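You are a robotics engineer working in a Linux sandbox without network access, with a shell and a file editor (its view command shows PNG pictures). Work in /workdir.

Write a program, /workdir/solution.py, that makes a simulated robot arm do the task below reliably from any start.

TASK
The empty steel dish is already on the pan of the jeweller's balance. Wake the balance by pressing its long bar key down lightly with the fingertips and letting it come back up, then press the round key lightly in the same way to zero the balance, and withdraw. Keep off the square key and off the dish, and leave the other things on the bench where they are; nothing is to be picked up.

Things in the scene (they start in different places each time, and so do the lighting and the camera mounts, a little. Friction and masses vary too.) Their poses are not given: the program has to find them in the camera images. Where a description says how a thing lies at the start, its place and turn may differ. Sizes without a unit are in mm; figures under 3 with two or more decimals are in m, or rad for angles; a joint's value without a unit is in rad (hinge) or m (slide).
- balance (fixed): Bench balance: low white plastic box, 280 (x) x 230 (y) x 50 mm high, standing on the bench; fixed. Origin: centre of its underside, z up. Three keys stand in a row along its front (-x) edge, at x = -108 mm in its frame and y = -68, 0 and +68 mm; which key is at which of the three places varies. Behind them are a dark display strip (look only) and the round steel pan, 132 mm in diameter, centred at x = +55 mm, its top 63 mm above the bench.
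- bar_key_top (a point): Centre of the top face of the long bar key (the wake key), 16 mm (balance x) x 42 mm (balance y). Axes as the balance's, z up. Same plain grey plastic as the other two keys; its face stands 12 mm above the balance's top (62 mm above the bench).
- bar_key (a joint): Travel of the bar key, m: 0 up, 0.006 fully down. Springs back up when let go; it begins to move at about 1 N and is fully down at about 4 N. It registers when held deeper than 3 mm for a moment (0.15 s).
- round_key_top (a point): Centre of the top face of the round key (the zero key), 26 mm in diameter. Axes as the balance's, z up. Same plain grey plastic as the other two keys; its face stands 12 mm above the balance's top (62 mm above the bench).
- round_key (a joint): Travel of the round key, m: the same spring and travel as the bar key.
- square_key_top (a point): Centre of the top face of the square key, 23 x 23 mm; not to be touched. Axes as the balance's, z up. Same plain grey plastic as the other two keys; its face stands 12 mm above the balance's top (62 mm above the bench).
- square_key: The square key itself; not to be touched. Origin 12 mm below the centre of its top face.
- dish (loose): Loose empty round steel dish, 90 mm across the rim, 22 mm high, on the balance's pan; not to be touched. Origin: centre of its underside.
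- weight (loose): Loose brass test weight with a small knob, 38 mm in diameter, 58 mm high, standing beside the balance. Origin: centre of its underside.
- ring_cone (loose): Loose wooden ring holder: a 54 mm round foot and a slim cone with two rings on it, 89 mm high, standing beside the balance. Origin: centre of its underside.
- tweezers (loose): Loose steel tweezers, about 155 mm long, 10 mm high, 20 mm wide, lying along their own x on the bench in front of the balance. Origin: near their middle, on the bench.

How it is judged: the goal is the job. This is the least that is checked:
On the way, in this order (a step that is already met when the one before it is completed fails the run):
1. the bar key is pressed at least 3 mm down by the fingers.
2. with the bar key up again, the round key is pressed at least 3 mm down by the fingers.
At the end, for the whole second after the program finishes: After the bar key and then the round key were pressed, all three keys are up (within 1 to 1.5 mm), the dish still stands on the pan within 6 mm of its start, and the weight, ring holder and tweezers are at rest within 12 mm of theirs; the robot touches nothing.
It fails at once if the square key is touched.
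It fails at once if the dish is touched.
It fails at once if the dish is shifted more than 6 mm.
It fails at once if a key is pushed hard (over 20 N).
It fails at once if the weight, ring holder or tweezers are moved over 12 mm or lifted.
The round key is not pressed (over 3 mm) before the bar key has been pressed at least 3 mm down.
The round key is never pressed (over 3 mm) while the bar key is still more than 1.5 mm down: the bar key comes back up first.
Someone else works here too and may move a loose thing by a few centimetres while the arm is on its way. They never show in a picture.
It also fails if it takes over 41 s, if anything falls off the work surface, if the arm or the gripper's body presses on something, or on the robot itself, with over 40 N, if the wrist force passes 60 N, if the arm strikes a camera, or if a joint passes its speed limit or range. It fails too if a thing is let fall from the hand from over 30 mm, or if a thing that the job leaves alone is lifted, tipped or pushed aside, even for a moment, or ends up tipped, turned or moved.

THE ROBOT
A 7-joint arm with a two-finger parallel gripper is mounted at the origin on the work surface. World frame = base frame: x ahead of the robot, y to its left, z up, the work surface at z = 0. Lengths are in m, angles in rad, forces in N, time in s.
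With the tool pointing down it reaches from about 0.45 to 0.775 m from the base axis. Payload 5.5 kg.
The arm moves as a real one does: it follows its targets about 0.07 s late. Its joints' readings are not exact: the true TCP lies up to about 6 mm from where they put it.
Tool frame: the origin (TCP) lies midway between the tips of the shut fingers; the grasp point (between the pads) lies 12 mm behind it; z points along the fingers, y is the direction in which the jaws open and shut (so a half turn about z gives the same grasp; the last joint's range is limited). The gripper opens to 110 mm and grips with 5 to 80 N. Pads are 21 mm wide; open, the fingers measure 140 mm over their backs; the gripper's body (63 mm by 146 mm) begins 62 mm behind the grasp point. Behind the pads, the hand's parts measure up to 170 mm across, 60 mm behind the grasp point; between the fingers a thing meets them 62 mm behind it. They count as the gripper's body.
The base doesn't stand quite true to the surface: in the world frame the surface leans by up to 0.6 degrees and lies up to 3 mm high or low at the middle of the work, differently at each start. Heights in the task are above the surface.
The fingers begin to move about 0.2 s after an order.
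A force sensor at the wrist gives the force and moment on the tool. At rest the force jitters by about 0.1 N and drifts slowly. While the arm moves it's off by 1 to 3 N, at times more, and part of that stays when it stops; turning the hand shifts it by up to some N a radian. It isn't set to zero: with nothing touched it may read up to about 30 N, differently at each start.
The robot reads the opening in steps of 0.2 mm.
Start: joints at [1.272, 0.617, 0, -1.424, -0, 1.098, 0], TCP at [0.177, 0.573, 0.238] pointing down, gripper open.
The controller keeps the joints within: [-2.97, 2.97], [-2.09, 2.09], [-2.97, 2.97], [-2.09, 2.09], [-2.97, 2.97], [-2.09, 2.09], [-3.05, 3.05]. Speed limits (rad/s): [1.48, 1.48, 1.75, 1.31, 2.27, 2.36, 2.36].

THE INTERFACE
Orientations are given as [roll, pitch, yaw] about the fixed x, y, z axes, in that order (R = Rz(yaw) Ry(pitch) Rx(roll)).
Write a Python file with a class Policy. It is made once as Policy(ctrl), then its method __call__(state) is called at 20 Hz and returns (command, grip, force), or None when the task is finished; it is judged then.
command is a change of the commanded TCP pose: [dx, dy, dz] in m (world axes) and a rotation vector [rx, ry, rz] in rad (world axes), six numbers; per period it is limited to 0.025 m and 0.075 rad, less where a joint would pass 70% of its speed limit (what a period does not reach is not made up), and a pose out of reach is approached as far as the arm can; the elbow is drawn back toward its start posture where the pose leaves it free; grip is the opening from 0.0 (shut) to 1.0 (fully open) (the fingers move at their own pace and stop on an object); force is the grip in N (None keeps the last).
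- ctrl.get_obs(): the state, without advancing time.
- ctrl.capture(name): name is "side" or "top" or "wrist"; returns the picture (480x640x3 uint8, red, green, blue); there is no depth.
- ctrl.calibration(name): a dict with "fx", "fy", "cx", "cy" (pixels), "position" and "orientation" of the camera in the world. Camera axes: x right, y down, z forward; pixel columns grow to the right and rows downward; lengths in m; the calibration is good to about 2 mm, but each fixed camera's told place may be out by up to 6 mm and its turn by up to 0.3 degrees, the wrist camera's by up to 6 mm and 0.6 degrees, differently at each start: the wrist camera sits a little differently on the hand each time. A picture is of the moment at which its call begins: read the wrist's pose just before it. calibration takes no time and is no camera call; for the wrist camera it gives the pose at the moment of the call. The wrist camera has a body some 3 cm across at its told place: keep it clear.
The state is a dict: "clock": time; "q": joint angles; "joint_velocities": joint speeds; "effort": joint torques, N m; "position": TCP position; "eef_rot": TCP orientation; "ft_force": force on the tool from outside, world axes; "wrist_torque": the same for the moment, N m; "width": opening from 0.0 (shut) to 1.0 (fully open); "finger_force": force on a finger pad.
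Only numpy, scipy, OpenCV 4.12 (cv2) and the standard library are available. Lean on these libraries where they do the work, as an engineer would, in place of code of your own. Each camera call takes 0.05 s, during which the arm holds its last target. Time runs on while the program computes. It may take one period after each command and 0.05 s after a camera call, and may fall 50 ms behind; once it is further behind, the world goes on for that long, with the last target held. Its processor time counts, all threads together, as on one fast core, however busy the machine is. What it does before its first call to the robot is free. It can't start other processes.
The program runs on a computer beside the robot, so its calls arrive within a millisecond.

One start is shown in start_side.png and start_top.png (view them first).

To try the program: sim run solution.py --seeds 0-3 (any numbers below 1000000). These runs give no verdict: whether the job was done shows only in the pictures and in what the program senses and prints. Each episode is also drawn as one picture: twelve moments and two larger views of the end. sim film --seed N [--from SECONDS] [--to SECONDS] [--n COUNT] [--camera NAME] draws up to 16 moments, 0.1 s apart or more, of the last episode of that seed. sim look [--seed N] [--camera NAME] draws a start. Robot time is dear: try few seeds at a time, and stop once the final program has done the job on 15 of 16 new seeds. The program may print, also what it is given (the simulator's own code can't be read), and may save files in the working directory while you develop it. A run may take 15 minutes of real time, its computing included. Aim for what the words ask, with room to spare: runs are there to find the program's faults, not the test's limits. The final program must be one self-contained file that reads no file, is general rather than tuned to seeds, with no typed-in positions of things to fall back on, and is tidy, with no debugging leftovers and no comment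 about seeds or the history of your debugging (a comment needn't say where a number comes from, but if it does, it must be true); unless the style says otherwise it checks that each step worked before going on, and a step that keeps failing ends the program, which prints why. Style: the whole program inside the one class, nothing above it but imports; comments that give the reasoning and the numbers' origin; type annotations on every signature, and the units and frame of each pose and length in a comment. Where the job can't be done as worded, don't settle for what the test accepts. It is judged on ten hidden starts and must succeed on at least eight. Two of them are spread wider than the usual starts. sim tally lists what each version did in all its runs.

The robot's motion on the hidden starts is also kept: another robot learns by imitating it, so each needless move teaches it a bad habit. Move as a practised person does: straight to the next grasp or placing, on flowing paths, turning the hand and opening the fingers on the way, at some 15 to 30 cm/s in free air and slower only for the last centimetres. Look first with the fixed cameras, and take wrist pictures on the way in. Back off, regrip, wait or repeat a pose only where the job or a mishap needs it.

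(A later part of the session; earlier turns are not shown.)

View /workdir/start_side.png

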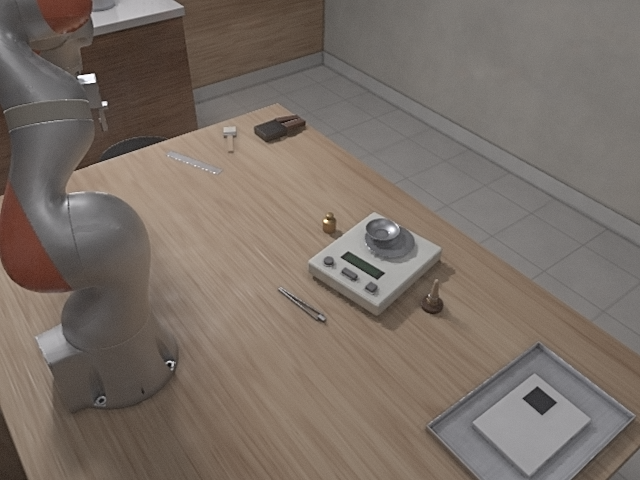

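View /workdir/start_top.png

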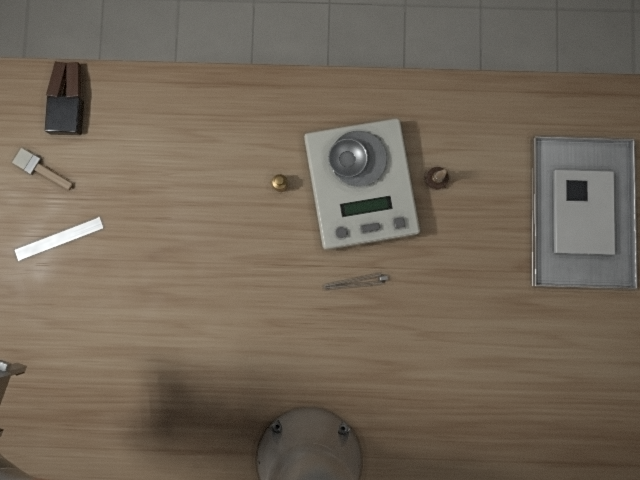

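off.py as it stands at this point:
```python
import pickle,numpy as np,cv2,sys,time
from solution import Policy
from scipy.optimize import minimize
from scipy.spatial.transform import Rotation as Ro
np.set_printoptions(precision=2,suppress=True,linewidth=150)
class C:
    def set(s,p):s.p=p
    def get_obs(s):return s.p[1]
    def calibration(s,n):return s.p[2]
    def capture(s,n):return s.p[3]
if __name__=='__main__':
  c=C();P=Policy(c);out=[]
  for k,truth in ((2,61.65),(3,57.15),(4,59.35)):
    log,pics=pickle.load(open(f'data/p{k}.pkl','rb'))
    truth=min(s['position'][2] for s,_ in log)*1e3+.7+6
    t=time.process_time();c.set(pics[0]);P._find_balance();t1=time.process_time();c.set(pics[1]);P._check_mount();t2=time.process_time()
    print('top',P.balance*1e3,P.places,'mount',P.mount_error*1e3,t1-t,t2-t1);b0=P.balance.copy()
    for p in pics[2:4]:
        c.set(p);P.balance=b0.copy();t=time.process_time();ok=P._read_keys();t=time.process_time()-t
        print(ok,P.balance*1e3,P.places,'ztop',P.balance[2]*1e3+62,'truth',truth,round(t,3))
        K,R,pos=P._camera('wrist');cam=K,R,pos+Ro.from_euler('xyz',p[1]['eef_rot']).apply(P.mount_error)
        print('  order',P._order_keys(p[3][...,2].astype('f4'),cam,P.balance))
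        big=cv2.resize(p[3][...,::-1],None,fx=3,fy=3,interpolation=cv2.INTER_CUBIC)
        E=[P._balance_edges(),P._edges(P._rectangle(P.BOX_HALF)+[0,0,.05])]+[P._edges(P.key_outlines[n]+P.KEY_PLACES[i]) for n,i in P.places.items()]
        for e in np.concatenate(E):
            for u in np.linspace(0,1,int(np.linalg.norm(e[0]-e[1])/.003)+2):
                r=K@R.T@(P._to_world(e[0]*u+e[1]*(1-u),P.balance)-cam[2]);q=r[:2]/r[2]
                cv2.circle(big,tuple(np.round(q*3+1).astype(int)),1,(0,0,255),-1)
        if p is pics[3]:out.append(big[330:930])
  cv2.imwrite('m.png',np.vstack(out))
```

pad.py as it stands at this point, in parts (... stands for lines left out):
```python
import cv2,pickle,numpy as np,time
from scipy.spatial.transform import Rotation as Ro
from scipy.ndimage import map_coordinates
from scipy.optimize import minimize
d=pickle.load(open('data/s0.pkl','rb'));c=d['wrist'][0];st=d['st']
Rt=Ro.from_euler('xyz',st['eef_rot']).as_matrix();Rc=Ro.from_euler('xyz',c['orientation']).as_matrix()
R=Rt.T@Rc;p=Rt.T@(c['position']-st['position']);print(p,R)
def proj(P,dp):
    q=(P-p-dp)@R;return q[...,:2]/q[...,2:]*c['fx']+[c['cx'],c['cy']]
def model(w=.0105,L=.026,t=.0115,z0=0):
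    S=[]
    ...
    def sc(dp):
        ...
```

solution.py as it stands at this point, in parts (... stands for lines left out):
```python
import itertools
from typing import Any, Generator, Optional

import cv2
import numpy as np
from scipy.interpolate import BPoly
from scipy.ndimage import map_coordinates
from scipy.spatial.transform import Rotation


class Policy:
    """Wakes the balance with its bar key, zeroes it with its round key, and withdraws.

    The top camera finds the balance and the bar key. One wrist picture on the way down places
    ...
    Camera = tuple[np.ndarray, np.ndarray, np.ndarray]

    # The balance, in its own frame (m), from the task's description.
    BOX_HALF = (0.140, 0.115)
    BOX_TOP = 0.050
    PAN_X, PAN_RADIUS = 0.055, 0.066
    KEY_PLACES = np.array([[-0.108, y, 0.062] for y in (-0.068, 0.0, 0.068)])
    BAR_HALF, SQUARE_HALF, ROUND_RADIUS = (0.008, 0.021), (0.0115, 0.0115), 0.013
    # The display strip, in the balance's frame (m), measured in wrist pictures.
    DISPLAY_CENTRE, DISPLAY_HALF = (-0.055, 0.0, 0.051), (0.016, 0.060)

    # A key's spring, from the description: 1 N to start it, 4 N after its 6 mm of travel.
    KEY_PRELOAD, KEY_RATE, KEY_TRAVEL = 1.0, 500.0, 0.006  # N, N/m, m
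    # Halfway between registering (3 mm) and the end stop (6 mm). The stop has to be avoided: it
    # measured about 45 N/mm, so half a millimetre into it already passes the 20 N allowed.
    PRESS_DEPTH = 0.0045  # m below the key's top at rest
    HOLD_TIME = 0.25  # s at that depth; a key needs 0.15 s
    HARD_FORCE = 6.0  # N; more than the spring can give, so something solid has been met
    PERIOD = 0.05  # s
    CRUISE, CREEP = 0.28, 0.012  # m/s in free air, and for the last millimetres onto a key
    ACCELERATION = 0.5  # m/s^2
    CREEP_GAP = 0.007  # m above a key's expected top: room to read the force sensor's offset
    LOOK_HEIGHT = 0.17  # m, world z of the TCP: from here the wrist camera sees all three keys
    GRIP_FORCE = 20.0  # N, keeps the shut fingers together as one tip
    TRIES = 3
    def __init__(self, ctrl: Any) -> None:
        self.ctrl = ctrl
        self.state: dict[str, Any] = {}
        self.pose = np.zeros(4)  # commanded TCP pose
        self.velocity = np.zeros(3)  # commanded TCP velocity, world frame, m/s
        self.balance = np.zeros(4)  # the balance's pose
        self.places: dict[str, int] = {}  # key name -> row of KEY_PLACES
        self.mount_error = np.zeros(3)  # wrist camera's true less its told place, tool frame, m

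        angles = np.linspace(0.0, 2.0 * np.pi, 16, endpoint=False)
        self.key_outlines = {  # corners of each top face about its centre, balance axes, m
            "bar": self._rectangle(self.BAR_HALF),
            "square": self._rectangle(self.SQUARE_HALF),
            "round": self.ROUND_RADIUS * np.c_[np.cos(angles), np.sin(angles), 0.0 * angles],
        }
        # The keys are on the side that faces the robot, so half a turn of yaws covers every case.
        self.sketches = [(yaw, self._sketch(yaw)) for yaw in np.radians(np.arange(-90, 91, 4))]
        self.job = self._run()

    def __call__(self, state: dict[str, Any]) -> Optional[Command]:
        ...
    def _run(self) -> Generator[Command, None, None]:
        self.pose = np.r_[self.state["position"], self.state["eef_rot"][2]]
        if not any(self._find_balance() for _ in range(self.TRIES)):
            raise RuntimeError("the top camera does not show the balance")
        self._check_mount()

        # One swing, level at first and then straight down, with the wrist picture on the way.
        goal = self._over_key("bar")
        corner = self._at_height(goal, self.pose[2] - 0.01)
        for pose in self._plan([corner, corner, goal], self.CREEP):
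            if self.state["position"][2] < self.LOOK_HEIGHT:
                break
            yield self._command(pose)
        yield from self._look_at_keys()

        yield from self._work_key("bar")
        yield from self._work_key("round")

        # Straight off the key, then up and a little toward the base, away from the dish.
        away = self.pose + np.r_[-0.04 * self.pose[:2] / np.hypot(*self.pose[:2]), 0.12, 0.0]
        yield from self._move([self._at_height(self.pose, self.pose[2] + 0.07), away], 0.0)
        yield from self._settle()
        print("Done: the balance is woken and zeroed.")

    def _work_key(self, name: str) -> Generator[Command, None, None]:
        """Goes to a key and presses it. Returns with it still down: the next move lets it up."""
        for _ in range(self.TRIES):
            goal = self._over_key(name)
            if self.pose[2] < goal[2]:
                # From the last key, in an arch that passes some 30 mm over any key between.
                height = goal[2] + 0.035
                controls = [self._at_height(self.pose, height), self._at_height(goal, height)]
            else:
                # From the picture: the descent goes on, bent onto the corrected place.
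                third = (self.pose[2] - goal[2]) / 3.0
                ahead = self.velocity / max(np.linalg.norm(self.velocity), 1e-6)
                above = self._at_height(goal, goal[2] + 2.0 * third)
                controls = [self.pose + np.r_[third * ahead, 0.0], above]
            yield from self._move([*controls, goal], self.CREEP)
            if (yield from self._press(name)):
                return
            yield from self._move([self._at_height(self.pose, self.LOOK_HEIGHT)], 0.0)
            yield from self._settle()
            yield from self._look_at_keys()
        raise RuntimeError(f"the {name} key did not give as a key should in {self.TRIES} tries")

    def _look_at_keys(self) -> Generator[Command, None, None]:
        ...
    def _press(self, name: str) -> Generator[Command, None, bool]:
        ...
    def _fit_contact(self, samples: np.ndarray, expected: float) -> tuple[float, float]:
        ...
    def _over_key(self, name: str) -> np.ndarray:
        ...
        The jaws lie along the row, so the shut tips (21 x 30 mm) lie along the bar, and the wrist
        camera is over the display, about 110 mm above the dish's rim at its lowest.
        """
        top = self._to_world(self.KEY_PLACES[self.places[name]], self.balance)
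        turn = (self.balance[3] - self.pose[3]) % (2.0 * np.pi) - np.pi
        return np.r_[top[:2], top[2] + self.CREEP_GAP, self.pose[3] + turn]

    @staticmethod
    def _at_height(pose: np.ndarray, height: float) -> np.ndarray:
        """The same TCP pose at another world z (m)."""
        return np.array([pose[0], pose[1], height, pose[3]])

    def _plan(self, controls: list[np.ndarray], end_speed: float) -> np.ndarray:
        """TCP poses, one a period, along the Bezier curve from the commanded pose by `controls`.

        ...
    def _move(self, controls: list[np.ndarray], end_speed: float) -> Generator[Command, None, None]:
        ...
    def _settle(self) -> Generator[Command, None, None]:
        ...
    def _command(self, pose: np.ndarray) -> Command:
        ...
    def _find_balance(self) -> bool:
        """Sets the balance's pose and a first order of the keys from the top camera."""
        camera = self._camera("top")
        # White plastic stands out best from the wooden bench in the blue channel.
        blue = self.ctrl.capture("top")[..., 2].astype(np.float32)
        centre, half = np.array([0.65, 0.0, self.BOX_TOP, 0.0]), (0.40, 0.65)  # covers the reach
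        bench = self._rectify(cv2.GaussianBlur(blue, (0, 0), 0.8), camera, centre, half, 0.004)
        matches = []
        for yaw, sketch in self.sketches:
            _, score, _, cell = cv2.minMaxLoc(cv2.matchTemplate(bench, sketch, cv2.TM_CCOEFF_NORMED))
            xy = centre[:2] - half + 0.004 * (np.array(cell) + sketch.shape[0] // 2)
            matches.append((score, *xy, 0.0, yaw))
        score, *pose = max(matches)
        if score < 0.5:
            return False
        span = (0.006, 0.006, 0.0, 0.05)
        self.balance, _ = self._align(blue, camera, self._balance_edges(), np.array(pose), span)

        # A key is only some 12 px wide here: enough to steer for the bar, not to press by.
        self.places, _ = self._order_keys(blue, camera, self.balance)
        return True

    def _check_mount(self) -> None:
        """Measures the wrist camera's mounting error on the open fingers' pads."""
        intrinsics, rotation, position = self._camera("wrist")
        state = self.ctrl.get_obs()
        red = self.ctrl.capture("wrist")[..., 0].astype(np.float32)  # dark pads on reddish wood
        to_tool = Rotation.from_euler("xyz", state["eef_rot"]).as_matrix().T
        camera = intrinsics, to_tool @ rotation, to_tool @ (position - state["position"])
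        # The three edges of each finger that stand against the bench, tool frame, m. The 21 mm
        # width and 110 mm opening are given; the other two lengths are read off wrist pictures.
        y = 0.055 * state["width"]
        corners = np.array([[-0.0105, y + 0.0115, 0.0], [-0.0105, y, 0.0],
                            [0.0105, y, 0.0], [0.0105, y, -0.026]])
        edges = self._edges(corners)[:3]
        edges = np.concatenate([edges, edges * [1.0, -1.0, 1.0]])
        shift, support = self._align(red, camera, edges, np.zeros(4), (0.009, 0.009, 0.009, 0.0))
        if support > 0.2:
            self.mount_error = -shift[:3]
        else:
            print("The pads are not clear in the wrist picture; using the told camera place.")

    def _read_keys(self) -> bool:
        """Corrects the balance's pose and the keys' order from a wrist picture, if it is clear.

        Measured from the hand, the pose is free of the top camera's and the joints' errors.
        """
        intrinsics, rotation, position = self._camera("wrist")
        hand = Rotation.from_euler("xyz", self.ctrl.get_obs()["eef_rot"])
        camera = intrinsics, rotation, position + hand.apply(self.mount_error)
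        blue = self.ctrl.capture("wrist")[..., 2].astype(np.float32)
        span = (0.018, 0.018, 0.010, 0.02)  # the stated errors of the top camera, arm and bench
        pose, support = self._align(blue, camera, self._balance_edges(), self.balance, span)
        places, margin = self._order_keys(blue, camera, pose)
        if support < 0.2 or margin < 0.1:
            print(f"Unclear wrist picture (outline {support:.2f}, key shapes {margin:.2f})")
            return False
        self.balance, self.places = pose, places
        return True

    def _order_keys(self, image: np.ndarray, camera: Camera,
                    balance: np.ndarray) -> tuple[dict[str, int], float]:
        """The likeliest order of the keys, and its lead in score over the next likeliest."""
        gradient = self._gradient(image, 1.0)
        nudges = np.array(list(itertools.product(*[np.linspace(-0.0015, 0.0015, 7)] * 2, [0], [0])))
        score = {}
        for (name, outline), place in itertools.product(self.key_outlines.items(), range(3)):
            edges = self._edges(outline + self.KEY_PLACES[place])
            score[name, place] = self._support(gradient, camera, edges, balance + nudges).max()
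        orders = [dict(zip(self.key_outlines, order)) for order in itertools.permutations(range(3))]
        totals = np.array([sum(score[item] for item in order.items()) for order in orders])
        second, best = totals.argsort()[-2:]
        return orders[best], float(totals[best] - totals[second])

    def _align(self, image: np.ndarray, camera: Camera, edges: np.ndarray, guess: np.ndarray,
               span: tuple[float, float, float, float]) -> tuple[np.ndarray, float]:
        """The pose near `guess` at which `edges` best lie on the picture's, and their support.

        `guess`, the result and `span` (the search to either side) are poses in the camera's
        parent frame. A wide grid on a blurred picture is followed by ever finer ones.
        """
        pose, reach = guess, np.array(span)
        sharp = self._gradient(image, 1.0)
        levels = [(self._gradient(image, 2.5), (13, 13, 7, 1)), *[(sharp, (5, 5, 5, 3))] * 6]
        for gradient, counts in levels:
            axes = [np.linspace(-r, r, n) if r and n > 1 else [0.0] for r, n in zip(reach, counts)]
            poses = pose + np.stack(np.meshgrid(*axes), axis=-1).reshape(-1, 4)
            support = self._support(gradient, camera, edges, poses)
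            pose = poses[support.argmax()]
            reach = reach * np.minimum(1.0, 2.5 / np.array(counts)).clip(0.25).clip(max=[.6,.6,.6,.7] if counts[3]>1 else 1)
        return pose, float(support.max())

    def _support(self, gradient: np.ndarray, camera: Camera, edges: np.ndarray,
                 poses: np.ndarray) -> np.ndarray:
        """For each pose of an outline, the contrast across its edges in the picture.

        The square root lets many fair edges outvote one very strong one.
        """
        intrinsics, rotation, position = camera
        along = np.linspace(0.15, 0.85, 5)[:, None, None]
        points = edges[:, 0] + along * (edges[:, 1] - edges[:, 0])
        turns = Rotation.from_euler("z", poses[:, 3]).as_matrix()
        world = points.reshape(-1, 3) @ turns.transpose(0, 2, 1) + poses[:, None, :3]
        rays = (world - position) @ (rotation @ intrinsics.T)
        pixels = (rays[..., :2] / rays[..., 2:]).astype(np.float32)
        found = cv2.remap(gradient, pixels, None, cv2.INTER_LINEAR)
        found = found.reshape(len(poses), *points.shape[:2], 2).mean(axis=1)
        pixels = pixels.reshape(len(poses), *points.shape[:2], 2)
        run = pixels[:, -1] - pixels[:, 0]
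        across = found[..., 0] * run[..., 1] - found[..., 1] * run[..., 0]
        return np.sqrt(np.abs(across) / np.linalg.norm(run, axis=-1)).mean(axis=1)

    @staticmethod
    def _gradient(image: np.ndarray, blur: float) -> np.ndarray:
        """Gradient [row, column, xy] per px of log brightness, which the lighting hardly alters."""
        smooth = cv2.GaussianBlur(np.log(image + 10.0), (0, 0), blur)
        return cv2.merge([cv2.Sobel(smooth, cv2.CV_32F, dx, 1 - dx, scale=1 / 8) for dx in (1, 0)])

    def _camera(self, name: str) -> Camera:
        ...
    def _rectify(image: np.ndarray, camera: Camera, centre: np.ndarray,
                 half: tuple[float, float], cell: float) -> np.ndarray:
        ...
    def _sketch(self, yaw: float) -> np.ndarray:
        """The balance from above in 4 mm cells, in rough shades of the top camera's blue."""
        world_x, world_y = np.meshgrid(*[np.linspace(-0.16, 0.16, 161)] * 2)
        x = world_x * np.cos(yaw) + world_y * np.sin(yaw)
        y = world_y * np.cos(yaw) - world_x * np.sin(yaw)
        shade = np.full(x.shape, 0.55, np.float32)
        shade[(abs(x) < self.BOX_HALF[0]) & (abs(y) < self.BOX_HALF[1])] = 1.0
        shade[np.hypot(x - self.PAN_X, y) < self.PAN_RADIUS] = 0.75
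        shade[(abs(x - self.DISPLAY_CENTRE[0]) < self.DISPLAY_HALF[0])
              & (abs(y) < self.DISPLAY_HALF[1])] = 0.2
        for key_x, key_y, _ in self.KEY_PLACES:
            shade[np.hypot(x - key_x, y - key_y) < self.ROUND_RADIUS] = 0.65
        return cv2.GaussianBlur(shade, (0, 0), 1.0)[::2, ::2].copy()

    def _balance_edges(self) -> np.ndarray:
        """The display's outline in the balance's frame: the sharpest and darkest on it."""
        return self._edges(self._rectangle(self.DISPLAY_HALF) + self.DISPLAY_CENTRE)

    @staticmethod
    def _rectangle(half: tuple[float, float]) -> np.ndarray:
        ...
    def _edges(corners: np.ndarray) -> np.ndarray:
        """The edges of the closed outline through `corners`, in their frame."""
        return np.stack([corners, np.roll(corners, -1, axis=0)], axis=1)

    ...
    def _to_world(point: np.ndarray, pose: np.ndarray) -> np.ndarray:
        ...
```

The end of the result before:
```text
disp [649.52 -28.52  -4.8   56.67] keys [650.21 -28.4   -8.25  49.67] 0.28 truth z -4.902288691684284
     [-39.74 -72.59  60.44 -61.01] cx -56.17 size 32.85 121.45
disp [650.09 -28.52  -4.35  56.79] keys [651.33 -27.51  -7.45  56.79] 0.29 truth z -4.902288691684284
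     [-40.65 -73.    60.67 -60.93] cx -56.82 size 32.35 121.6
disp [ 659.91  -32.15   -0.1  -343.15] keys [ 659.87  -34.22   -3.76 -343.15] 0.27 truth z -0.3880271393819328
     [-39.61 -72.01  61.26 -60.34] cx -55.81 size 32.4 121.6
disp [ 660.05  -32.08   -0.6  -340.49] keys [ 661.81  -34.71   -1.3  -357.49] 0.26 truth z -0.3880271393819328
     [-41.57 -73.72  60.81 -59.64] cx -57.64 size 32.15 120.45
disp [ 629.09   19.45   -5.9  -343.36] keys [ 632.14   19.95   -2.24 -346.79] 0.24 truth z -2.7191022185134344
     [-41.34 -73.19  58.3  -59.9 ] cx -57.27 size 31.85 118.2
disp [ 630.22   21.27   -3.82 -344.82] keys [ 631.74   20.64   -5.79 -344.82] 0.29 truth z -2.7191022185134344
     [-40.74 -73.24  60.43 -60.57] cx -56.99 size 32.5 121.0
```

```bash
cd /workdir; python3 - <<'E'
import re
s=open('solution.py').read()
s=s.replace("(-0.055, 0.0, 0.051)","(-0.057, 0.0, 0.051)")
s=s.replace("from scipy.ndimage import map_coordinates\n","from scipy.optimize import minimize\n")
a=s.index("    def _order_keys");b=s.index("    def _support")
s=s[:a]+'''    def _order_keys(self, image: np.ndarray, camera: Camera,
                    balance: np.ndarray) -> tuple[dict[str, int], float]:
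        """The likeliest order of the keys, and its lead over the next likeliest (ideally 1)."""
        shapes = []
        for place in self.KEY_PLACES:
            centre = np.r_[self._to_world(place, balance), balance[3]]
            patch = self._rectify(image, camera, centre, (0.018, 0.028), 0.0005)
            patch = cv2.GaussianBlur(patch, (0, 0), 1.5)
            strength, angle = cv2.cartToPolar(cv2.Sobel(patch, -1, 1, 0), cv2.Sobel(patch, -1, 0, 1))
            squareness = np.average(np.cos(4.0 * angle), weights=strength**2)
            # Only the bar covers the two strips that lie 15 to 20 mm to either side of its centre.
            x, y = np.abs(np.meshgrid(np.linspace(-18, 18, 73), np.linspace(-28, 28, 113)))
            white, grey = np.percentile(patch, 90), np.median(patch[(x < 5) & (y < 5)])
            ends = patch[(x < 5) & (y > 15) & (y < 20)].reshape(2, -1).mean(axis=1)
            length = np.clip((white - ends.max()) / max(white - grey, 1.0), 0.0, 1.0)
            shapes.append((length, squareness))
        self.dbg=np.array(shapes)
        orders = [dict(zip(self.KEY_SHAPES, order)) for order in itertools.permutations(range(3))]
        fits = np.array([sum(np.dot(shapes[place], self.KEY_SHAPES[name])
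                             for name, place in order.items()) for order in orders])
        second, best = fits.argsort()[-2:]
        return orders[best], float(fits[best] - fits[second])

    def _align(self, image: np.ndarray, camera: Camera, edges: np.ndarray, guess: np.ndarray,
               span: tuple[float, float, float, float]) -> tuple[np.ndarray, float]:
        """The pose near `guess` at which `edges` best lie on the picture's, and their support.

        `guess`, the result and `span` (the search to either side; 0 holds that value) are poses
        in the camera's parent frame. A grid on a blurred picture finds the right edges, and a
        simplex search on a sharp one places them to a fraction of a pixel.
        """
        grid = np.array(list(itertools.product(*[np.linspace(-1, 1, n) for n in self.GRID])))
        ...
'''.replace('''        grid = np.array(list(itertools.product(*[np.linspace(-1, 1, n) for n in self.GRID])))
        ...
''','''        axes = [np.linspace(-r, r, n if r else 1) for r, n in zip(span, (15, 15, 7, 3))]
        poses = guess + np.stack(np.meshgrid(*axes), axis=-1).reshape(-1, 4)
        start = poses[self._support(self._gradient(image, 2.5), camera, edges, poses).argmax()]
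        sharp = self._gradient(image, 1.0)
        steps = np.diag(span)[np.nonzero(span)] / 5.0
        fit = minimize(lambda v: -self._support(sharp, camera, edges, start + [v @ steps])[0],
                       np.zeros(len(steps)), method="Nelder-Mead",
                       options={"initial_simplex": np.eye(len(steps) + 1, len(steps), -1),
                                "xatol": 0.02, "maxfev": 250})
        return start + fit.x @ steps, -float(fit.fun)

''')+s[b:]
s=s.replace('''Gradient [row, column, xy] per px of log brightness, which the lighting hardly alters."""
        smooth = cv2.GaussianBlur(np.log(image + 10.0), (0, 0), blur)''','''Gradient [row, column, xy] per px, as a share of the picture's mean brightness."""
        smooth = cv2.GaussianBlur(image / (image.mean() + 1.0), (0, 0), blur)''')
s=s.replace('''    # The display strip,''','''    # How much (length, squareness) in a picture speak for each key: see _order_keys.
    KEY_SHAPES = {"bar": (1.0, 0.0), "square": (0.0, 0.0), "round": (0.0, -1.0)}
    # The display strip,''')
s=s.replace("span = (0.018, 0.018, 0.010, 0.02)","span = (0.020, 0.020, 0.010, 0.03)")
open('solution.py','w').write(s)
E
sed -i 's/print(.  order.*/print("  order",P._order_keys(p[3][...,2].astype("f4"),cam,P.balance),P.dbg.T.ravel())/' off.py; python3 off.py
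cat > offtop.py <<'E'
from off import *
import glob
c=C();P=Policy(c);d=pickle.load(open('data/s0.pkl','rb'));cal=dict(d['top'][0]);cal['position']=np.array([.4,0,1.265]);out=[]
for i in range(2,46):
    im=cv2.imread(f'top/t{i}.png')[...,::-1];c.set((0,0,cal,im));ok=P._find_balance()
    print(i,ok,P.balance*[1e3,1e3,1e3,57.3],P.places,P.dbg.T.ravel())
    v=P._rectify(im[...,::-1].copy(),P._camera('top'),np.r_[P._to_world(np.array([-.085,0,.062]),P.balance),P.balance[3]],(.06,.12),.0007)
    for n,j in P.places.items():cv2.putText(v,n[0],(0,int((P.KEY_PLACES[j,1]+.12)/.0007)),0,.8,(0,0,255),2)
    out.append(v)
cv2.imwrite('m2.png',np.vstack([np.hstack(out[i:i+11]) for i in range(0,44,11)]))
E
python3 offtop.py
```

View /workdir/m.png

View /workdir/m2.png

```text
top [656.31 -29.29   0.    65.81] {'bar': 0, 'square': 2, 'round': 1} mount [ 1.08 -0.16  2.56] 0.054503973000000094 0.013886175999999972
True [651.39 -28.82  -4.75  49.86] {'bar': 0, 'square': 2, 'round': 1} ztop 57.24563484678606 truth 57.097711308315716 0.025
  order ({'bar': 0, 'square': 2, 'round': 1}, 0.5471712425351143) [0.98 0.15 0.08 0.6  0.1  0.65]
True [652.25 -28.63  -4.08  53.36] {'bar': 0, 'square': 2, 'round': 1} ztop 57.919448724573456 truth 57.097711308315716 0.027
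  order ({'bar': 0, 'square': 2, 'round': 1}, 0.664065258577466) [ 0.99  0.12  0.11  0.62 -0.02  0.65]
top [ 661.45  -30.2     0.   -337.47] {'bar': 2, 'square': 1, 'round': 0} mount [ 1.22 -0.14 -4.57] 0.04840101599999991 0.010164881999999986
True [ 661.99  -32.51    0.51 -339.55] {'bar': 2, 'square': 1, 'round': 0} ztop 62.511973220627254 truth 61.61197286061807 0.019
  order ({'bar': 2, 'square': 1, 'round': 0}, 0.5049940496683121) [ 0.05  0.07  0.89 -0.04  0.46  0.5 ]
True [ 661.79  -32.93   -0.69 -342.88] {'bar': 2, 'square': 1, 'round': 0} ztop 61.3098627699035 truth 61.61197286061807 0.019
  order ({'bar': 2, 'square': 1, 'round': 0}, 0.5387680493295193) [ 0.06  0.11  0.87 -0.    0.54  0.62]
top [ 643.14   27.62    0.   -316.85] {'bar': 1, 'square': 2, 'round': 0} mount [-4.16  0.55 -0.53] 0.04921374800000011 0.010423901999999874
True [ 631.37   19.09   -3.96 -347.18] {'bar': 1, 'square': 2, 'round': 0} ztop 58.04076286065149 truth 59.280897781486566 0.02
  order ({'bar': 1, 'square': 2, 'round': 0}, 0.5592860355973244) [ 0.47  0.98  0.14 -0.07  0.65  0.49]
True [ 632.09   20.66   -3.85 -344.48] {'bar': 1, 'square': 2, 'round': 0} ztop 58.152465360051686 truth 59.280897781486566 0.024
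  order ({'bar': 1, 'square': 2, 'round': 0}, 0.5317224115133286) [ 0.33  0.96  0.11 -0.05  0.62  0.48]
2 True [643.82  32.92   0.   -20.66] {'bar': 1, 'square': 2, 'round': 0} [0.13 1.   0.1  0.06 0.47 0.35]
3 True [677.64 -49.55   0.     1.83] {'bar': 0, 'square': 2, 'round': 1} [ 1.    0.17  0.18  0.55 -0.    0.45]
4 True [660.58 -42.59   0.   -21.23] {'bar': 2, 'square': 1, 'round': 0} [0.1  0.14 1.   0.   0.41 0.37]
5 True [632.72  16.42   0.   -10.11] {'bar': 1, 'square': 0, 'round': 2} [0.14 1.   0.1  0.53 0.44 0.09]
6 True [585.54  58.13   0.    -7.51] {'bar': 1, 'square': 2, 'round': 0} [0.29 1.   0.25 0.06 0.45 0.37]
7 True [542.39 184.36   0.   -15.42] {'bar': 0, 'square': 2, 'round': 1} [1.   0.13 0.08 0.39 0.11 0.42]
8 True [541.63 131.54   0.    10.62] {'bar': 1, 'square': 2, 'round': 0} [0.34 1.   0.26 0.07 0.54 0.45]
9 True [641.62 -26.87   0.    12.58] {'bar': 2, 'square': 0, 'round': 1} [0.22 0.14 0.91 0.37 0.2  0.56]
10 True [ 637.8  -106.29    0.    -19.08] {'bar': 1, 'square': 2, 'round': 0} [0.21 0.94 0.12 0.05 0.3  0.27]
11 True [596.2   84.47   0.   -22.15] {'bar': 0, 'square': 1, 'round': 2} [0.95 0.15 0.14 0.47 0.44 0.04]
12 True [601.76 100.8    0.   -16.91] {'bar': 2, 'square': 1, 'round': 0} [0.18 0.2  1.   0.11 0.36 0.5 ]
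13 True [571.28 -25.31   0.     0.81] {'bar': 1, 'square': 2, 'round': 0} [0.23 0.93 0.11 0.07 0.61 0.47]
14 True [611.36  44.6    0.    13.9 ] {'bar': 1, 'square': 2, 'round': 0} [0.21 1.   0.19 0.03 0.41 0.3 ]
15 True [560.45  44.17   0.   -22.83] {'bar': 1, 'square': 0, 'round': 2} [ 0.14  1.    0.19  0.3   0.38 -0.05]
16 True [ 603.48 -135.7     0.     -6.49] {'bar': 2, 'square': 1, 'round': 0} [0.09 0.07 0.93 0.07 0.42 0.55]
17 True [ 617.49 -215.59    0.     18.16] {'bar': 0, 'square': 2, 'round': 1} [0.97 0.17 0.21 0.41 0.04 0.42]
18 True [ 537.88 -190.37    0.      3.9 ] {'bar': 2, 'square': 0, 'round': 1} [0.12 0.15 1.   0.41 0.08 0.54]
19 True [542.69 221.63   0.   -20.81] {'bar': 2, 'square': 1, 'round': 0} [0.25 0.26 1.   0.04 0.34 0.4 ]
20 True [556.62  64.41   0.     0.14] {'bar': 1, 'square': 2, 'round': 0} [0.14 1.   0.18 0.12 0.53 0.53]
21 True [578.32  88.     0.   -18.74] {'bar': 0, 'square': 2, 'round': 1} [1.   0.16 0.19 0.28 0.11 0.27]
22 True [ 529.91 -178.71    0.      6.41] {'bar': 1, 'square': 0, 'round': 2} [0.21 1.   0.16 0.43 0.57 0.01]
23 True [677.79  95.82   0.   -20.12] {'bar': 0, 'square': 1, 'round': 2} [1.   0.11 0.1  0.44 0.32 0.01]
24 True [ 548.12 -129.4     0.     -2.44] {'bar': 2, 'square': 0, 'round': 1} [0.22 0.22 0.96 0.46 0.21 0.6 ]
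25 True [ 648.88 -168.57    0.     -5.77] {'bar': 1, 'square': 2, 'round': 0} [0.09 1.   0.18 0.14 0.61 0.42]
26 True [610.68 246.06   0.    -9.75] {'bar': 2, 'square': 1, 'round': 0} [0.24 0.22 0.94 0.   0.32 0.52]
27 True [ 664.65 -120.21    0.    -10.24] {'bar': 2, 'square': 1, 'round': 0} [0.15 0.15 1.   0.23 0.47 0.4 ]
28 True [590.97 187.89   0.   -22.87] {'bar': 0, 'square': 2, 'round': 1} [1.   0.18 0.09 0.4  0.13 0.41]
29 True [638.23 -75.78   0.   -10.18] {'bar': 0, 'square': 1, 'round': 2} [0.95 0.18 0.23 0.54 0.24 0.01]
30 True [521.14 103.16   0.     5.11] {'bar': 2, 'square': 0, 'round': 1} [ 0.24  0.24  0.93  0.48 -0.03  0.55]
31 True [ 633.95 -133.78    0.     -3.56] {'bar': 0, 'square': 2, 'round': 1} [ 0.9   0.16  0.07  0.51 -0.06  0.42]
32 True [613.46 -17.84   0.    -7.55] {'bar': 1, 'square': 2, 'round': 0} [0.1  1.   0.18 0.31 0.42 0.43]
33 True [630.47 -65.54   0.   -13.54] {'bar': 0, 'square': 2, 'round': 1} [ 0.93  0.25  0.21  0.41 -0.01  0.32]
34 True [574.01  70.42   0.     4.97] {'bar': 1, 'square': 0, 'round': 2} [ 0.08  1.    0.2   0.39  0.44 -0.01]
35 True [ 615.86 -109.32    0.     20.32] {'bar': 2, 'square': 0, 'round': 1} [ 0.22  0.14  1.    0.42 -0.04  0.34]
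36 True [542.75 -91.36   0.    -6.95] {'bar': 0, 'square': 1, 'round': 2} [1.   0.13 0.22 0.44 0.5  0.09]
37 True [585.93 -78.57   0.     9.24] {'bar': 1, 'square': 0, 'round': 2} [0.15 1.   0.15 0.54 0.48 0.13]
38 True [ 571.23 -188.68    0.    -10.33] {'bar': 0, 'square': 2, 'round': 1} [0.96 0.15 0.17 0.38 0.15 0.36]
39 True [575.8   40.21   0.    21.48] {'bar': 1, 'square': 2, 'round': 0} [ 0.12  1.    0.23 -0.05  0.49  0.27]
40 True [602.83  92.98   0.   -20.71] {'bar': 1, 'square': 0, 'round': 2} [0.12 1.   0.09 0.42 0.42 0.02]
41 True [658.24  24.35   0.    13.85] {'bar': 0, 'square': 1, 'round': 2} [1.   0.13 0.16 0.35 0.41 0.09]
42 True [673.15 -74.18   0.     5.46] {'bar': 2, 'square': 0, 'round': 1} [0.18 0.17 1.   0.45 0.1  0.43]
43 True [585.72  -2.59   0.    -1.83] {'bar': 0, 'square': 2, 'round': 1} [ 0.86  0.34  0.24  0.36 -0.04  0.36]
44 True [637.05 -62.64   0.    22.43] {'bar': 0, 'square': 2, 'round': 1} [ 1.    0.33  0.24  0.26 -0.03  0.23]
45 True [566.24 118.18   0.    13.52] {'bar': 2, 'square': 1, 'round': 0} [ 0.15  0.09  1.   -0.06  0.24  0.34]
```

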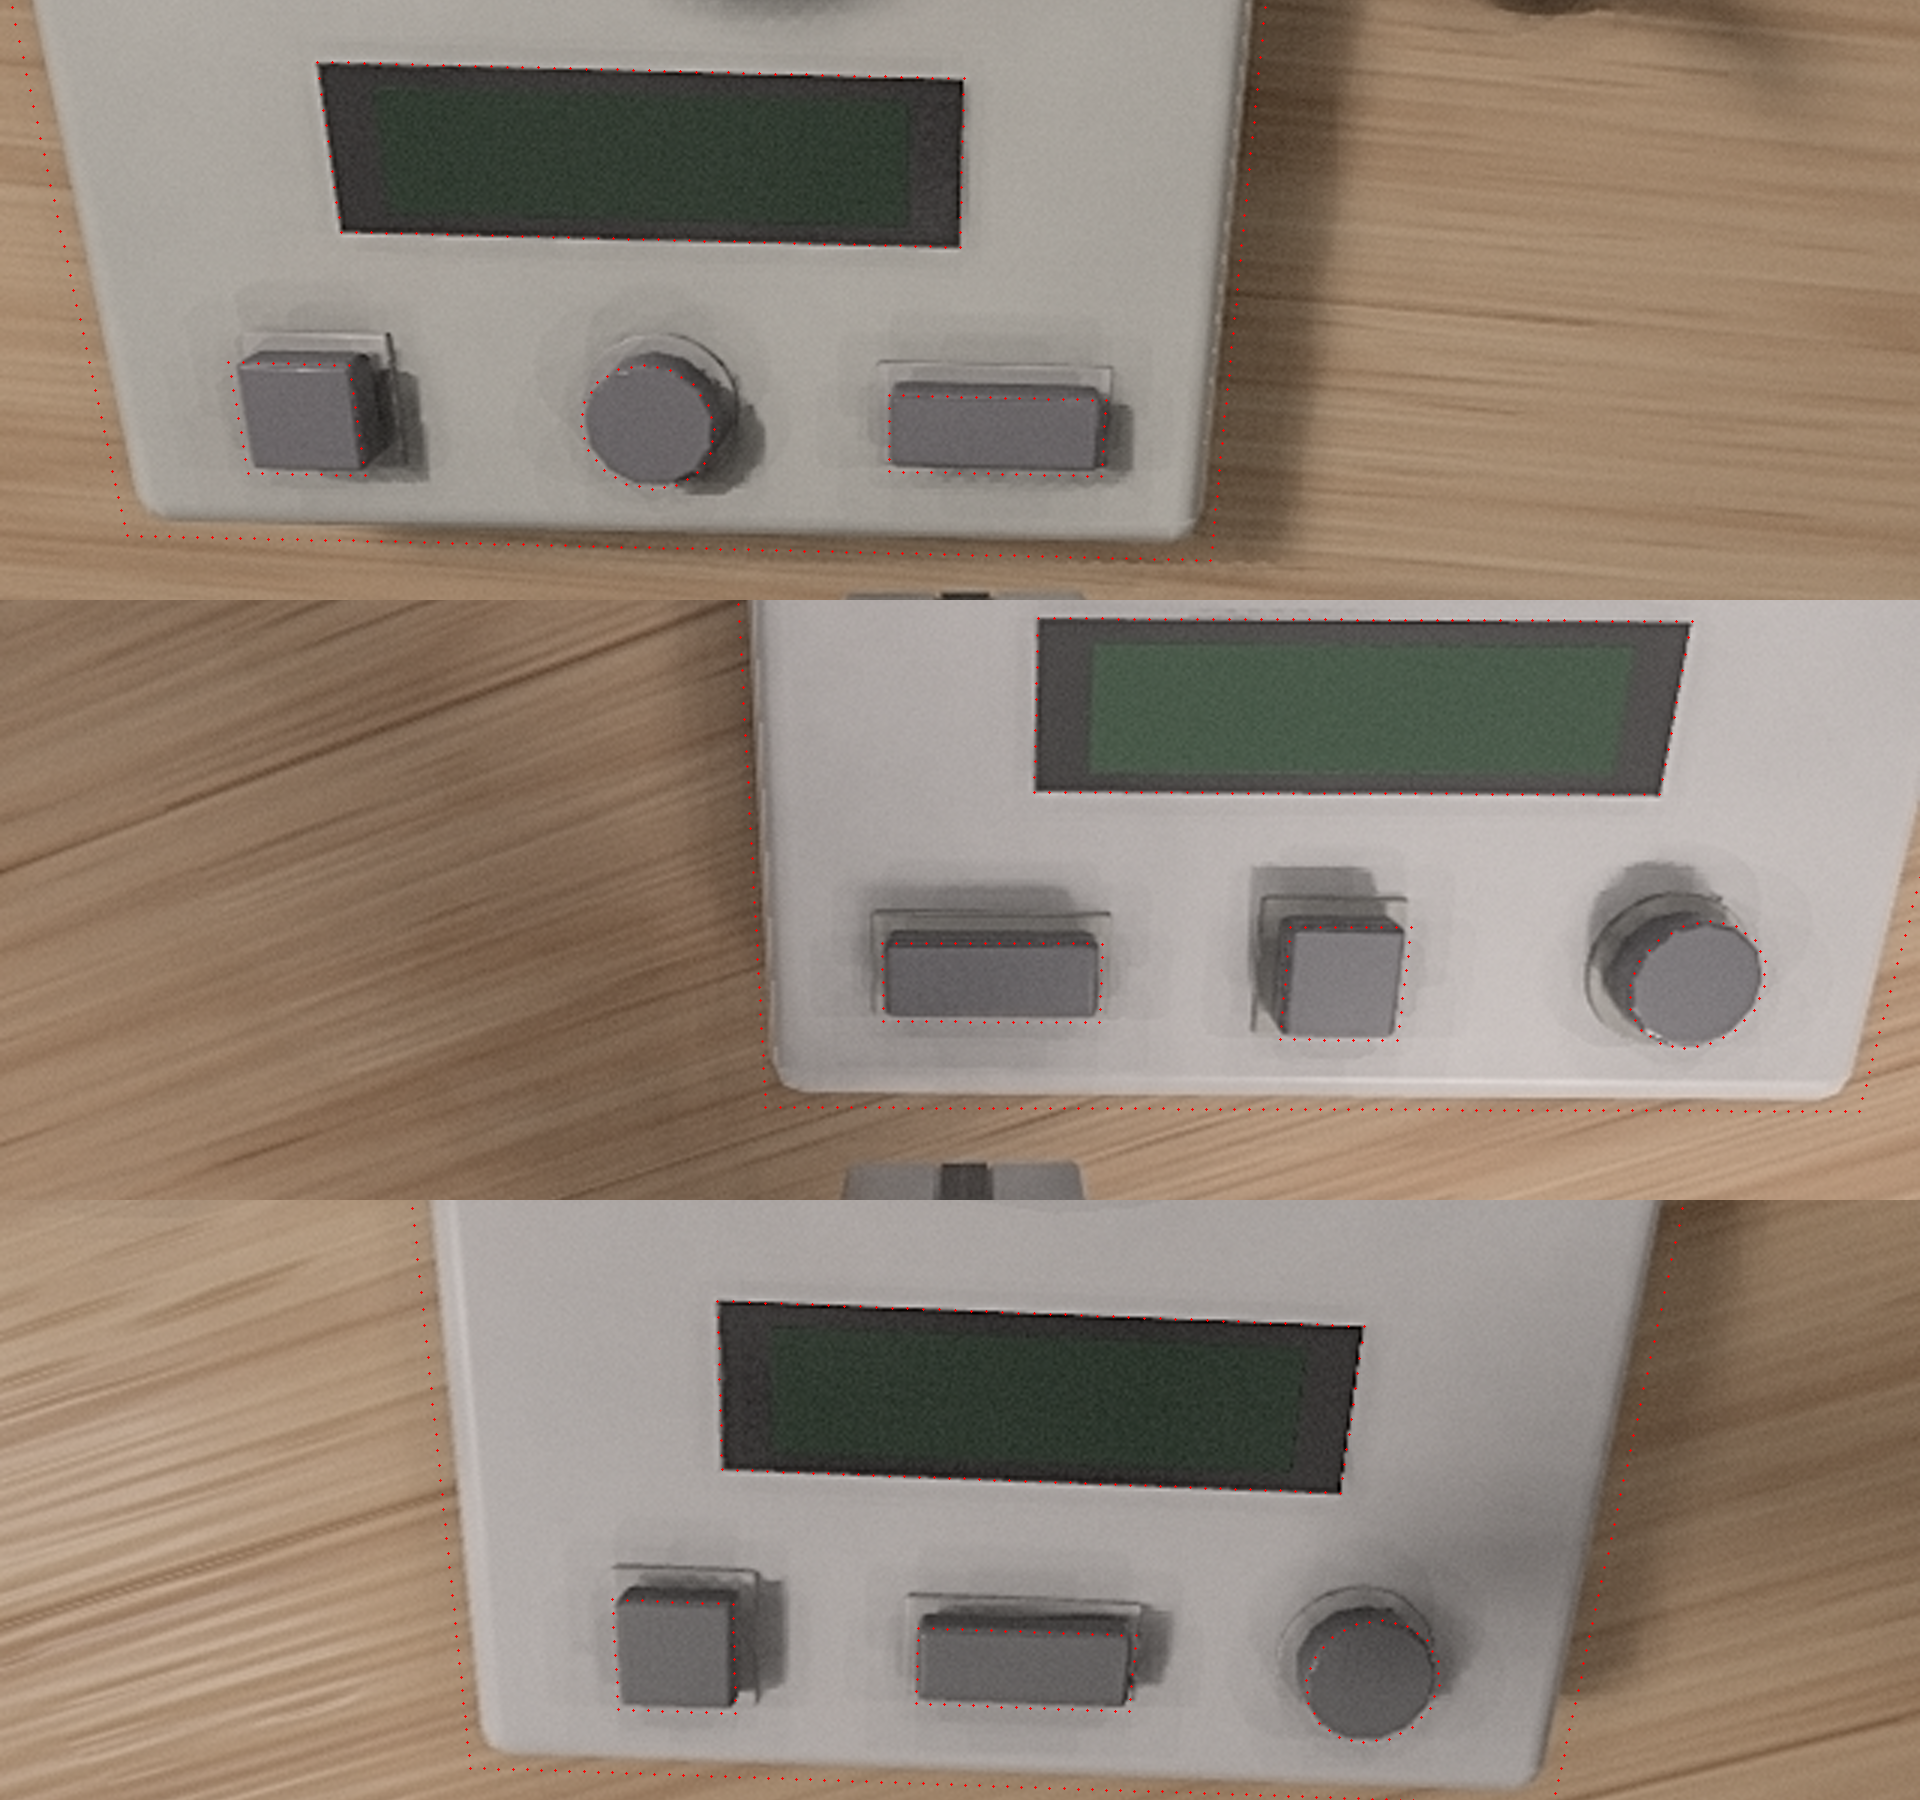

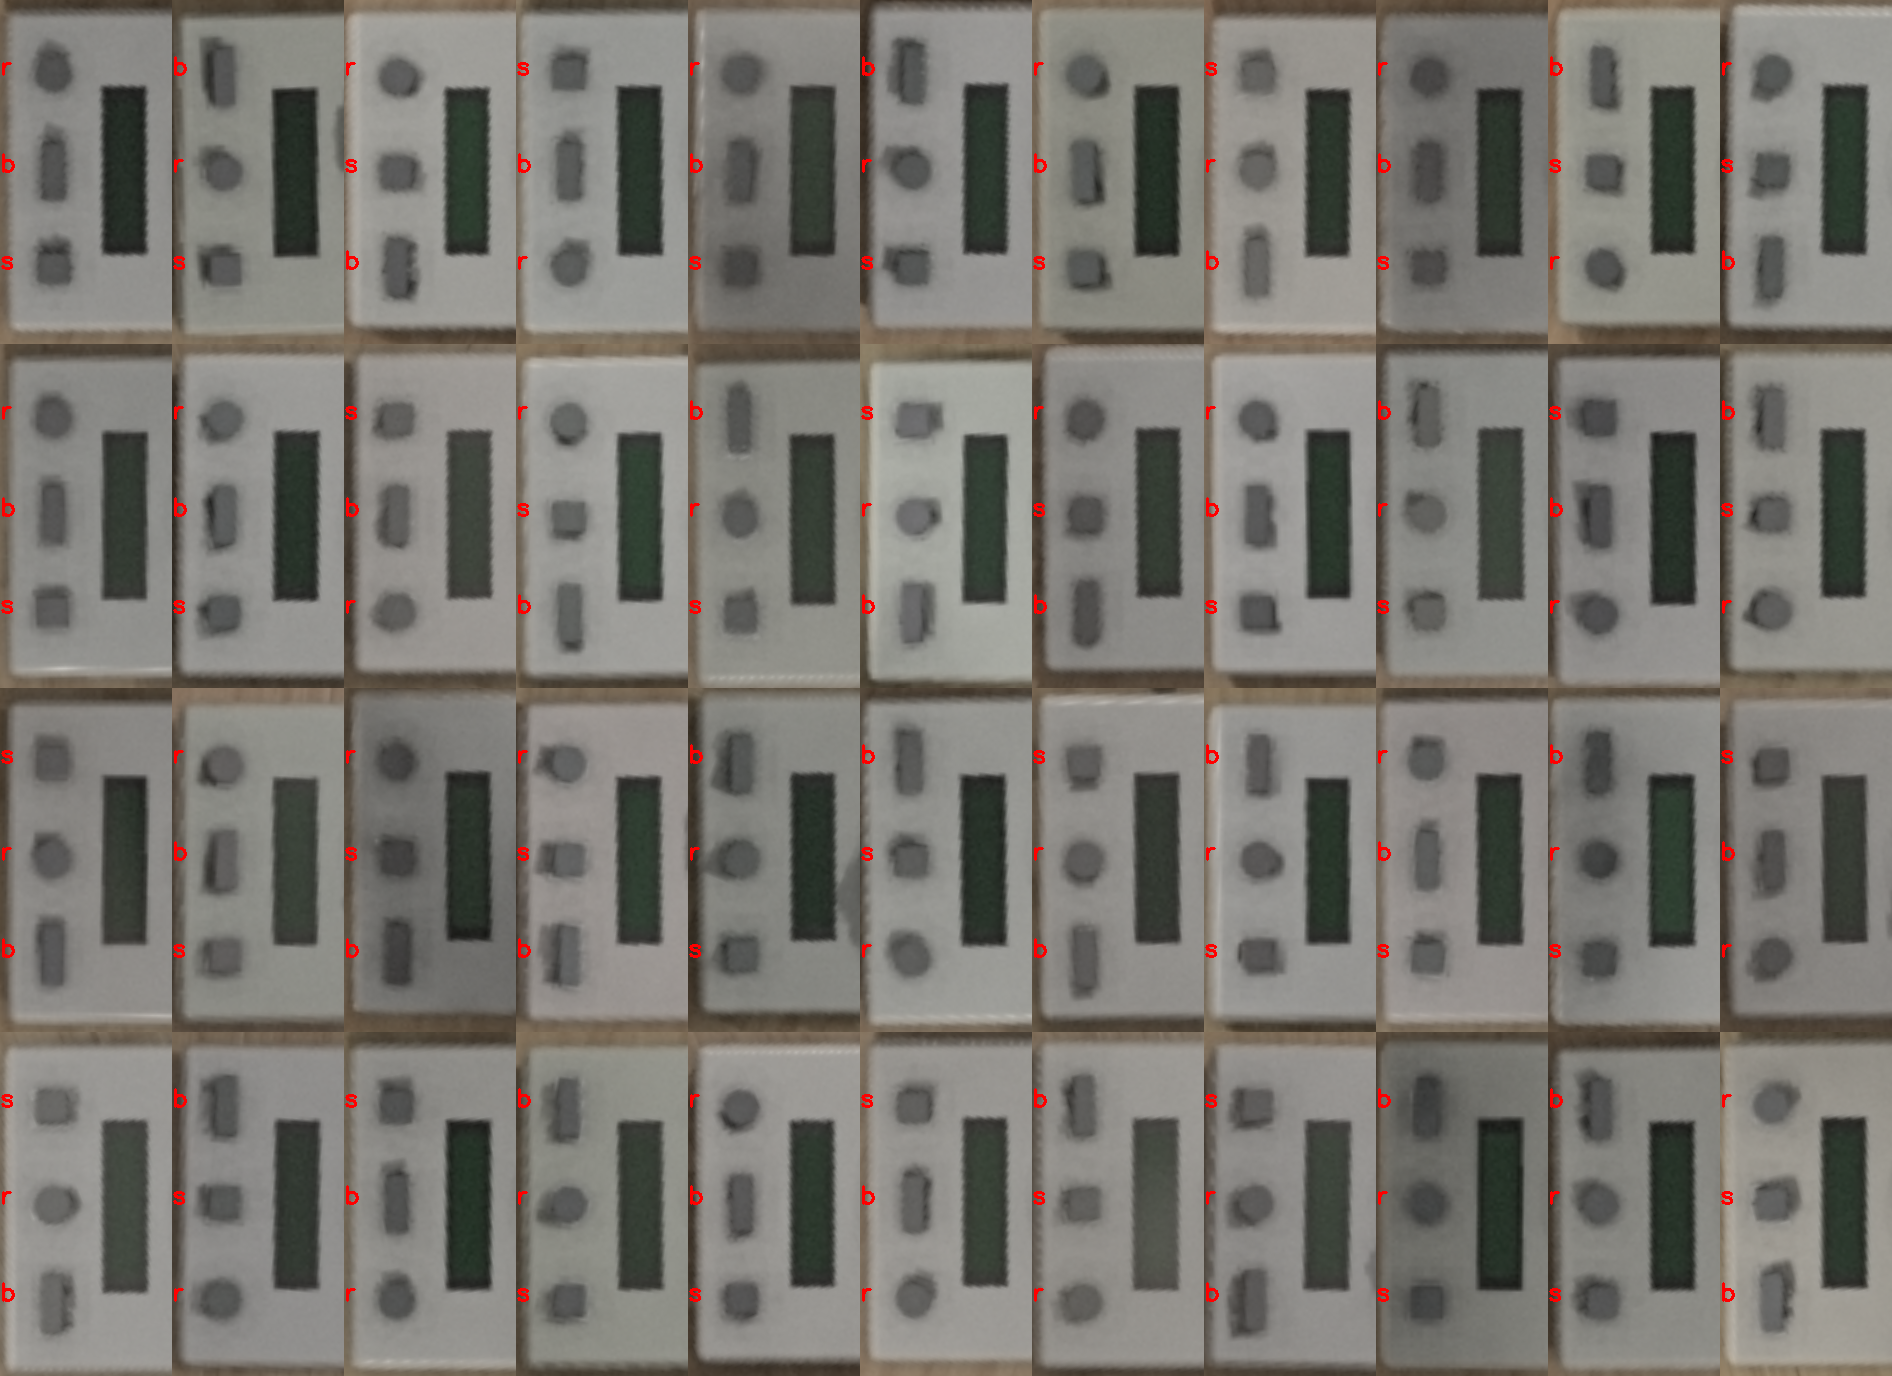

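```bash
cd /workdir; python3 - <<'E'
s=open('solution.py').read()
def rep(a,b):
    global s
    assert s.count(a)==1,a
    s=s.replace(a,b)
rep("(-0.057, 0.0, 0.051)","(-0.056, 0.0, 0.051)")
rep("        self.dbg=np.array(shapes)\n","")
rep('''    BAR_HALF, SQUARE_HALF, ROUND_RADIUS = (0.008, 0.021), (0.0115, 0.0115), 0.013
    # How much (length, squareness) in a picture speak for each key: see _order_keys.
    KEY_SHAPES = {"bar": (1.0, 0.0), "square": (0.0, 0.0), "round": (0.0, -1.0)}
''','''    KEY_RADIUS = 0.013
''')
rep("self.ROUND_RADIUS] = 0.65","self.KEY_RADIUS] = 0.65")
a=s.index("        angles = np.linspace(0.0, 2.0");b=s.index("        # The keys are on the side")
s=s[:a]+'''        # The display's outline in the balance's frame: its sharpest and darkest feature.
        signs = np.array([[1, 1, 0], [-1, 1, 0], [-1, -1, 0], [1, -1, 0], [1, 1, 0]])
        self.display = self._edges(self.DISPLAY_CENTRE + signs * [*self.DISPLAY_HALF, 0.0])
'''+s[b:]
s=s.replace("self._balance_edges()","self.display")
a=s.index("    def _balance_edges");b=s.index("    @staticmethod\n    def _edges")
s=s[:a]+s[b:]
rep('''"""The edges of the closed outline through `corners`, in their frame."""
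        return np.stack([corners, np.roll(corners, -1, axis=0)], axis=1)''','''"""The edges from each of `corners` (m) to the next, in their frame."""
        return np.stack([corners[:-1], corners[1:]], axis=1)''')
rep("self._edges(corners)[:3]","self._edges(corners)")
a=s.index("        # Straight off the key");b=s.index("        yield from self._settle()\n        print(\"Done")
s=s[:a]+'''        # Straight up: the round key springs back, and the hand ends well above everything.
        yield from self._move([self._at_height(self.pose, self.LOOK_HEIGHT)], 0.0)
'''+s[b:]
rep('''        yield from self._look_at_keys()

        yield from self._work_key("bar")''','''        yield from self._look_at_keys()
        if self.state["width"] > 0.05:
            raise RuntimeError("the fingers did not shut")

        yield from self._work_key("bar")''')
a=s.index("    def _order_keys");b=s.index("    def _align")
s=s[:a]+'''    def _order_keys(self, image: np.ndarray, camera: Camera,
                    balance: np.ndarray) -> tuple[dict[str, int], float]:
        """The likeliest order of the keys, and its lead over the next likeliest (ideally 1)."""
        x, y = np.abs(np.meshgrid(np.linspace(-18, 18, 73), np.linspace(-28, 28, 113)))  # mm
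        length, squareness = [], []
        for place in self.KEY_PLACES:
            centre = np.r_[self._to_world(place, balance), balance[3]]
            patch = self._rectify(image, camera, centre, (0.018, 0.028), 0.0005)
            patch = cv2.GaussianBlur(patch, (0, 0), 1.5)
            # Only the bar is grey 15 to 20 mm to both sides of its centre; a shadow falls to one.
            white, grey = np.percentile(patch, 90), np.median(patch[(x < 5) & (y < 5)])
            ends = patch[(x < 5) & (y > 15) & (y < 20)].reshape(2, -1).mean(axis=1)
            length.append(np.clip((white - ends.max()) / max(white - grey, 1.0), 0.0, 1.0))
            # Edges along the balance's axes give cos(4 angle) = 1; round a circle it averages 0.
            size, angle = cv2.cartToPolar(cv2.Sobel(patch, -1, 1, 0), cv2.Sobel(patch, -1, 0, 1))
            squareness.append(np.average(np.cos(4.0 * angle), weights=size**2 + 1e-6))
        *_, second, best = sorted((length[bar] - squareness[disc], bar, disc)
                                  for bar, disc in itertools.permutations(range(3), 2))
        return {"bar": best[1], "round": best[2]}, float(best[0] - second[0])

'''+s[b:]
rep("margin < 0.1","margin < 0.2")
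open('solution.py','w').write(s)
E
cat > mkdev.sh <<'E'
cp solution.py dev.py; cat >> dev.py <<'X'

import pickle,os,time
_P=Policy
class _C:
    def __init__(s,c):s.c=c;s.pics=[]
    def get_obs(s):return s.c.get_obs()
    def calibration(s,n):return s.c.calibration(n)
    def capture(s,n):
        st=s.c.get_obs();k=s.c.calibration(n);im=s.c.capture(n);s.pics.append((n,st,k,im));return im
class Policy(_P):
    def __init__(s,c):super().__init__(_C(c));s.log=[]
    def _order_keys(s,*a):
        r=super()._order_keys(*a);print(r,a[2].round(4));return r
    def _align(s,*a):
        r=super()._align(*a);print('align',r[0].round(4),round(r[1],2));return r
    def _press(s,n):
        r=yield from super()._press(n);s.ctrl.capture('wrist');return r
    def __call__(s,st):
        r=super().__call__(st);s.log.append((st,s.pose.copy()))
        if r is None:
            n=f'/workdir/data/d{time.time_ns()}.pkl';print(n);pickle.dump((s.log,s.ctrl.pics),open(n,'wb'))
        return r
X
E
sh mkdev.sh; for s in 30 23 26 41; do sim run dev.py --seeds $s; done
```

```text
seed 30: ran (9.15 s)
  peaks (forces smoothed over 0.04 s; joint_speed as a share of its limit): {'wrist_N': 6.05, 'joint_speed': 0.31}
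  printed:
    align [0.5213 0.0935 0.     0.0822] 0.56
    ({'bar': 2, 'round': 1}, 0.4980390667915344) [0.5213 0.0935 0.     0.0822]
    align [0.003  0.0003 0.0024 0.    ] 0.43
    align [ 0.5236  0.0907 -0.0049  0.0618] 0.56
    ({'bar': 2, 'round': 1}, 0.4664074778556824) [ 0.5236  0.0907 -0.0049  0.0618]
    bar key: held 4.5 mm down with 2.9 N; its top was +0.8 mm from where it was expected
    round key: held 4.3 mm down with 2.9 N; its top was +0.1 mm from where it was expected
    Done: the balance is woken and zeroed.
    /workdir/data/d1799217757996544937.pkl
seed 30 drawn, picture: /workdir/pics/film_6_30.png
1 run
seed 23: ran (9.9 s)
  peaks (forces smoothed over 0.04 s; joint_speed as a share of its limit): {'wrist_N': 6.17, 'joint_speed': 0.31}
  printed:
    align [ 0.6521  0.0974  0.     -0.3117] 0.6
    ({'bar': 0, 'round': 2}, 0.31931787729263306) [ 0.6521  0.0974  0.     -0.3117]
    align [ 0.0006 -0.0002 -0.005   0.    ] 0.4
    align [ 0.6473  0.0968 -0.0023 -0.3253] 0.56
    ({'bar': 0, 'round': 2}, 0.5684769749641418) [ 0.6473  0.0968 -0.0023 -0.3253]
    bar key: held 4.4 mm down with 2.9 N; its top was +2.6 mm from where it was expected
    round key: held 4.4 mm down with 2.8 N; its top was -1.0 mm from where it was expected
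    Done: the balance is woken and zeroed.
    /workdir/data/d1799217765849303579.pkl
seed 23 drawn, picture: /workdir/pics/film_7_23.png
1 run
seed 26: ran (8.85 s)
  peaks (forces smoothed over 0.04 s; joint_speed as a share of its limit): {'wrist_N': 6.22, 'joint_speed': 0.35}
  printed:
    align [ 0.5813  0.2559  0.     -0.1327] 0.52
    ({'bar': 2, 'round': 0}, 0.322456955909729) [ 0.5813  0.2559  0.     -0.1327]
    align [ 0.004   0.0017 -0.0018  0.    ] 0.43
    align [ 0.5835  0.2484 -0.0091 -0.1593] 0.49
    ({'bar': 2, 'round': 0}, 0.46725398302078247) [ 0.5835  0.2484 -0.0091 -0.1593]
    bar key: held 4.4 mm down with 3.2 N; its top was +3.2 mm from where it was expected
    round key: held 4.5 mm down with 3.1 N; its top was +0.8 mm from where it was expected
    Done: the balance is woken and zeroed.
    /workdir/data/d1799217773935513188.pkl
seed 26 drawn, picture: /workdir/pics/film_8_26.png
1 run
seed 41: ran (10.45 s)
  peaks (forces smoothed over 0.04 s; joint_speed as a share of its limit): {'wrist_N': 6.04, 'joint_speed': 0.31}
  printed:
    align [0.6289 0.0253 0.     0.2578] 0.51
    ({'bar': 0, 'round': 2}, 0.3254374861717224) [0.6289 0.0253 0.     0.2578]
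    align [-0.0038  0.0004 -0.0043  0.    ] 0.42
    align [ 0.6303  0.0165 -0.0022  0.2461] 0.59
    ({'bar': 0, 'round': 2}, 0.5665320158004761) [ 0.6303  0.0165 -0.0022  0.2461]
    bar key: held 4.4 mm down with 3.1 N; its top was +2.6 mm from where it was expected
    round key: held 4.4 mm down with 2.8 N; its top was -1.1 mm from where it was expected
    Done: the balance is woken and zeroed.
    /workdir/data/d1799217781791432305.pkl
seed 41 drawn, picture: /workdir/pics/film_9_41.png
1 run
```

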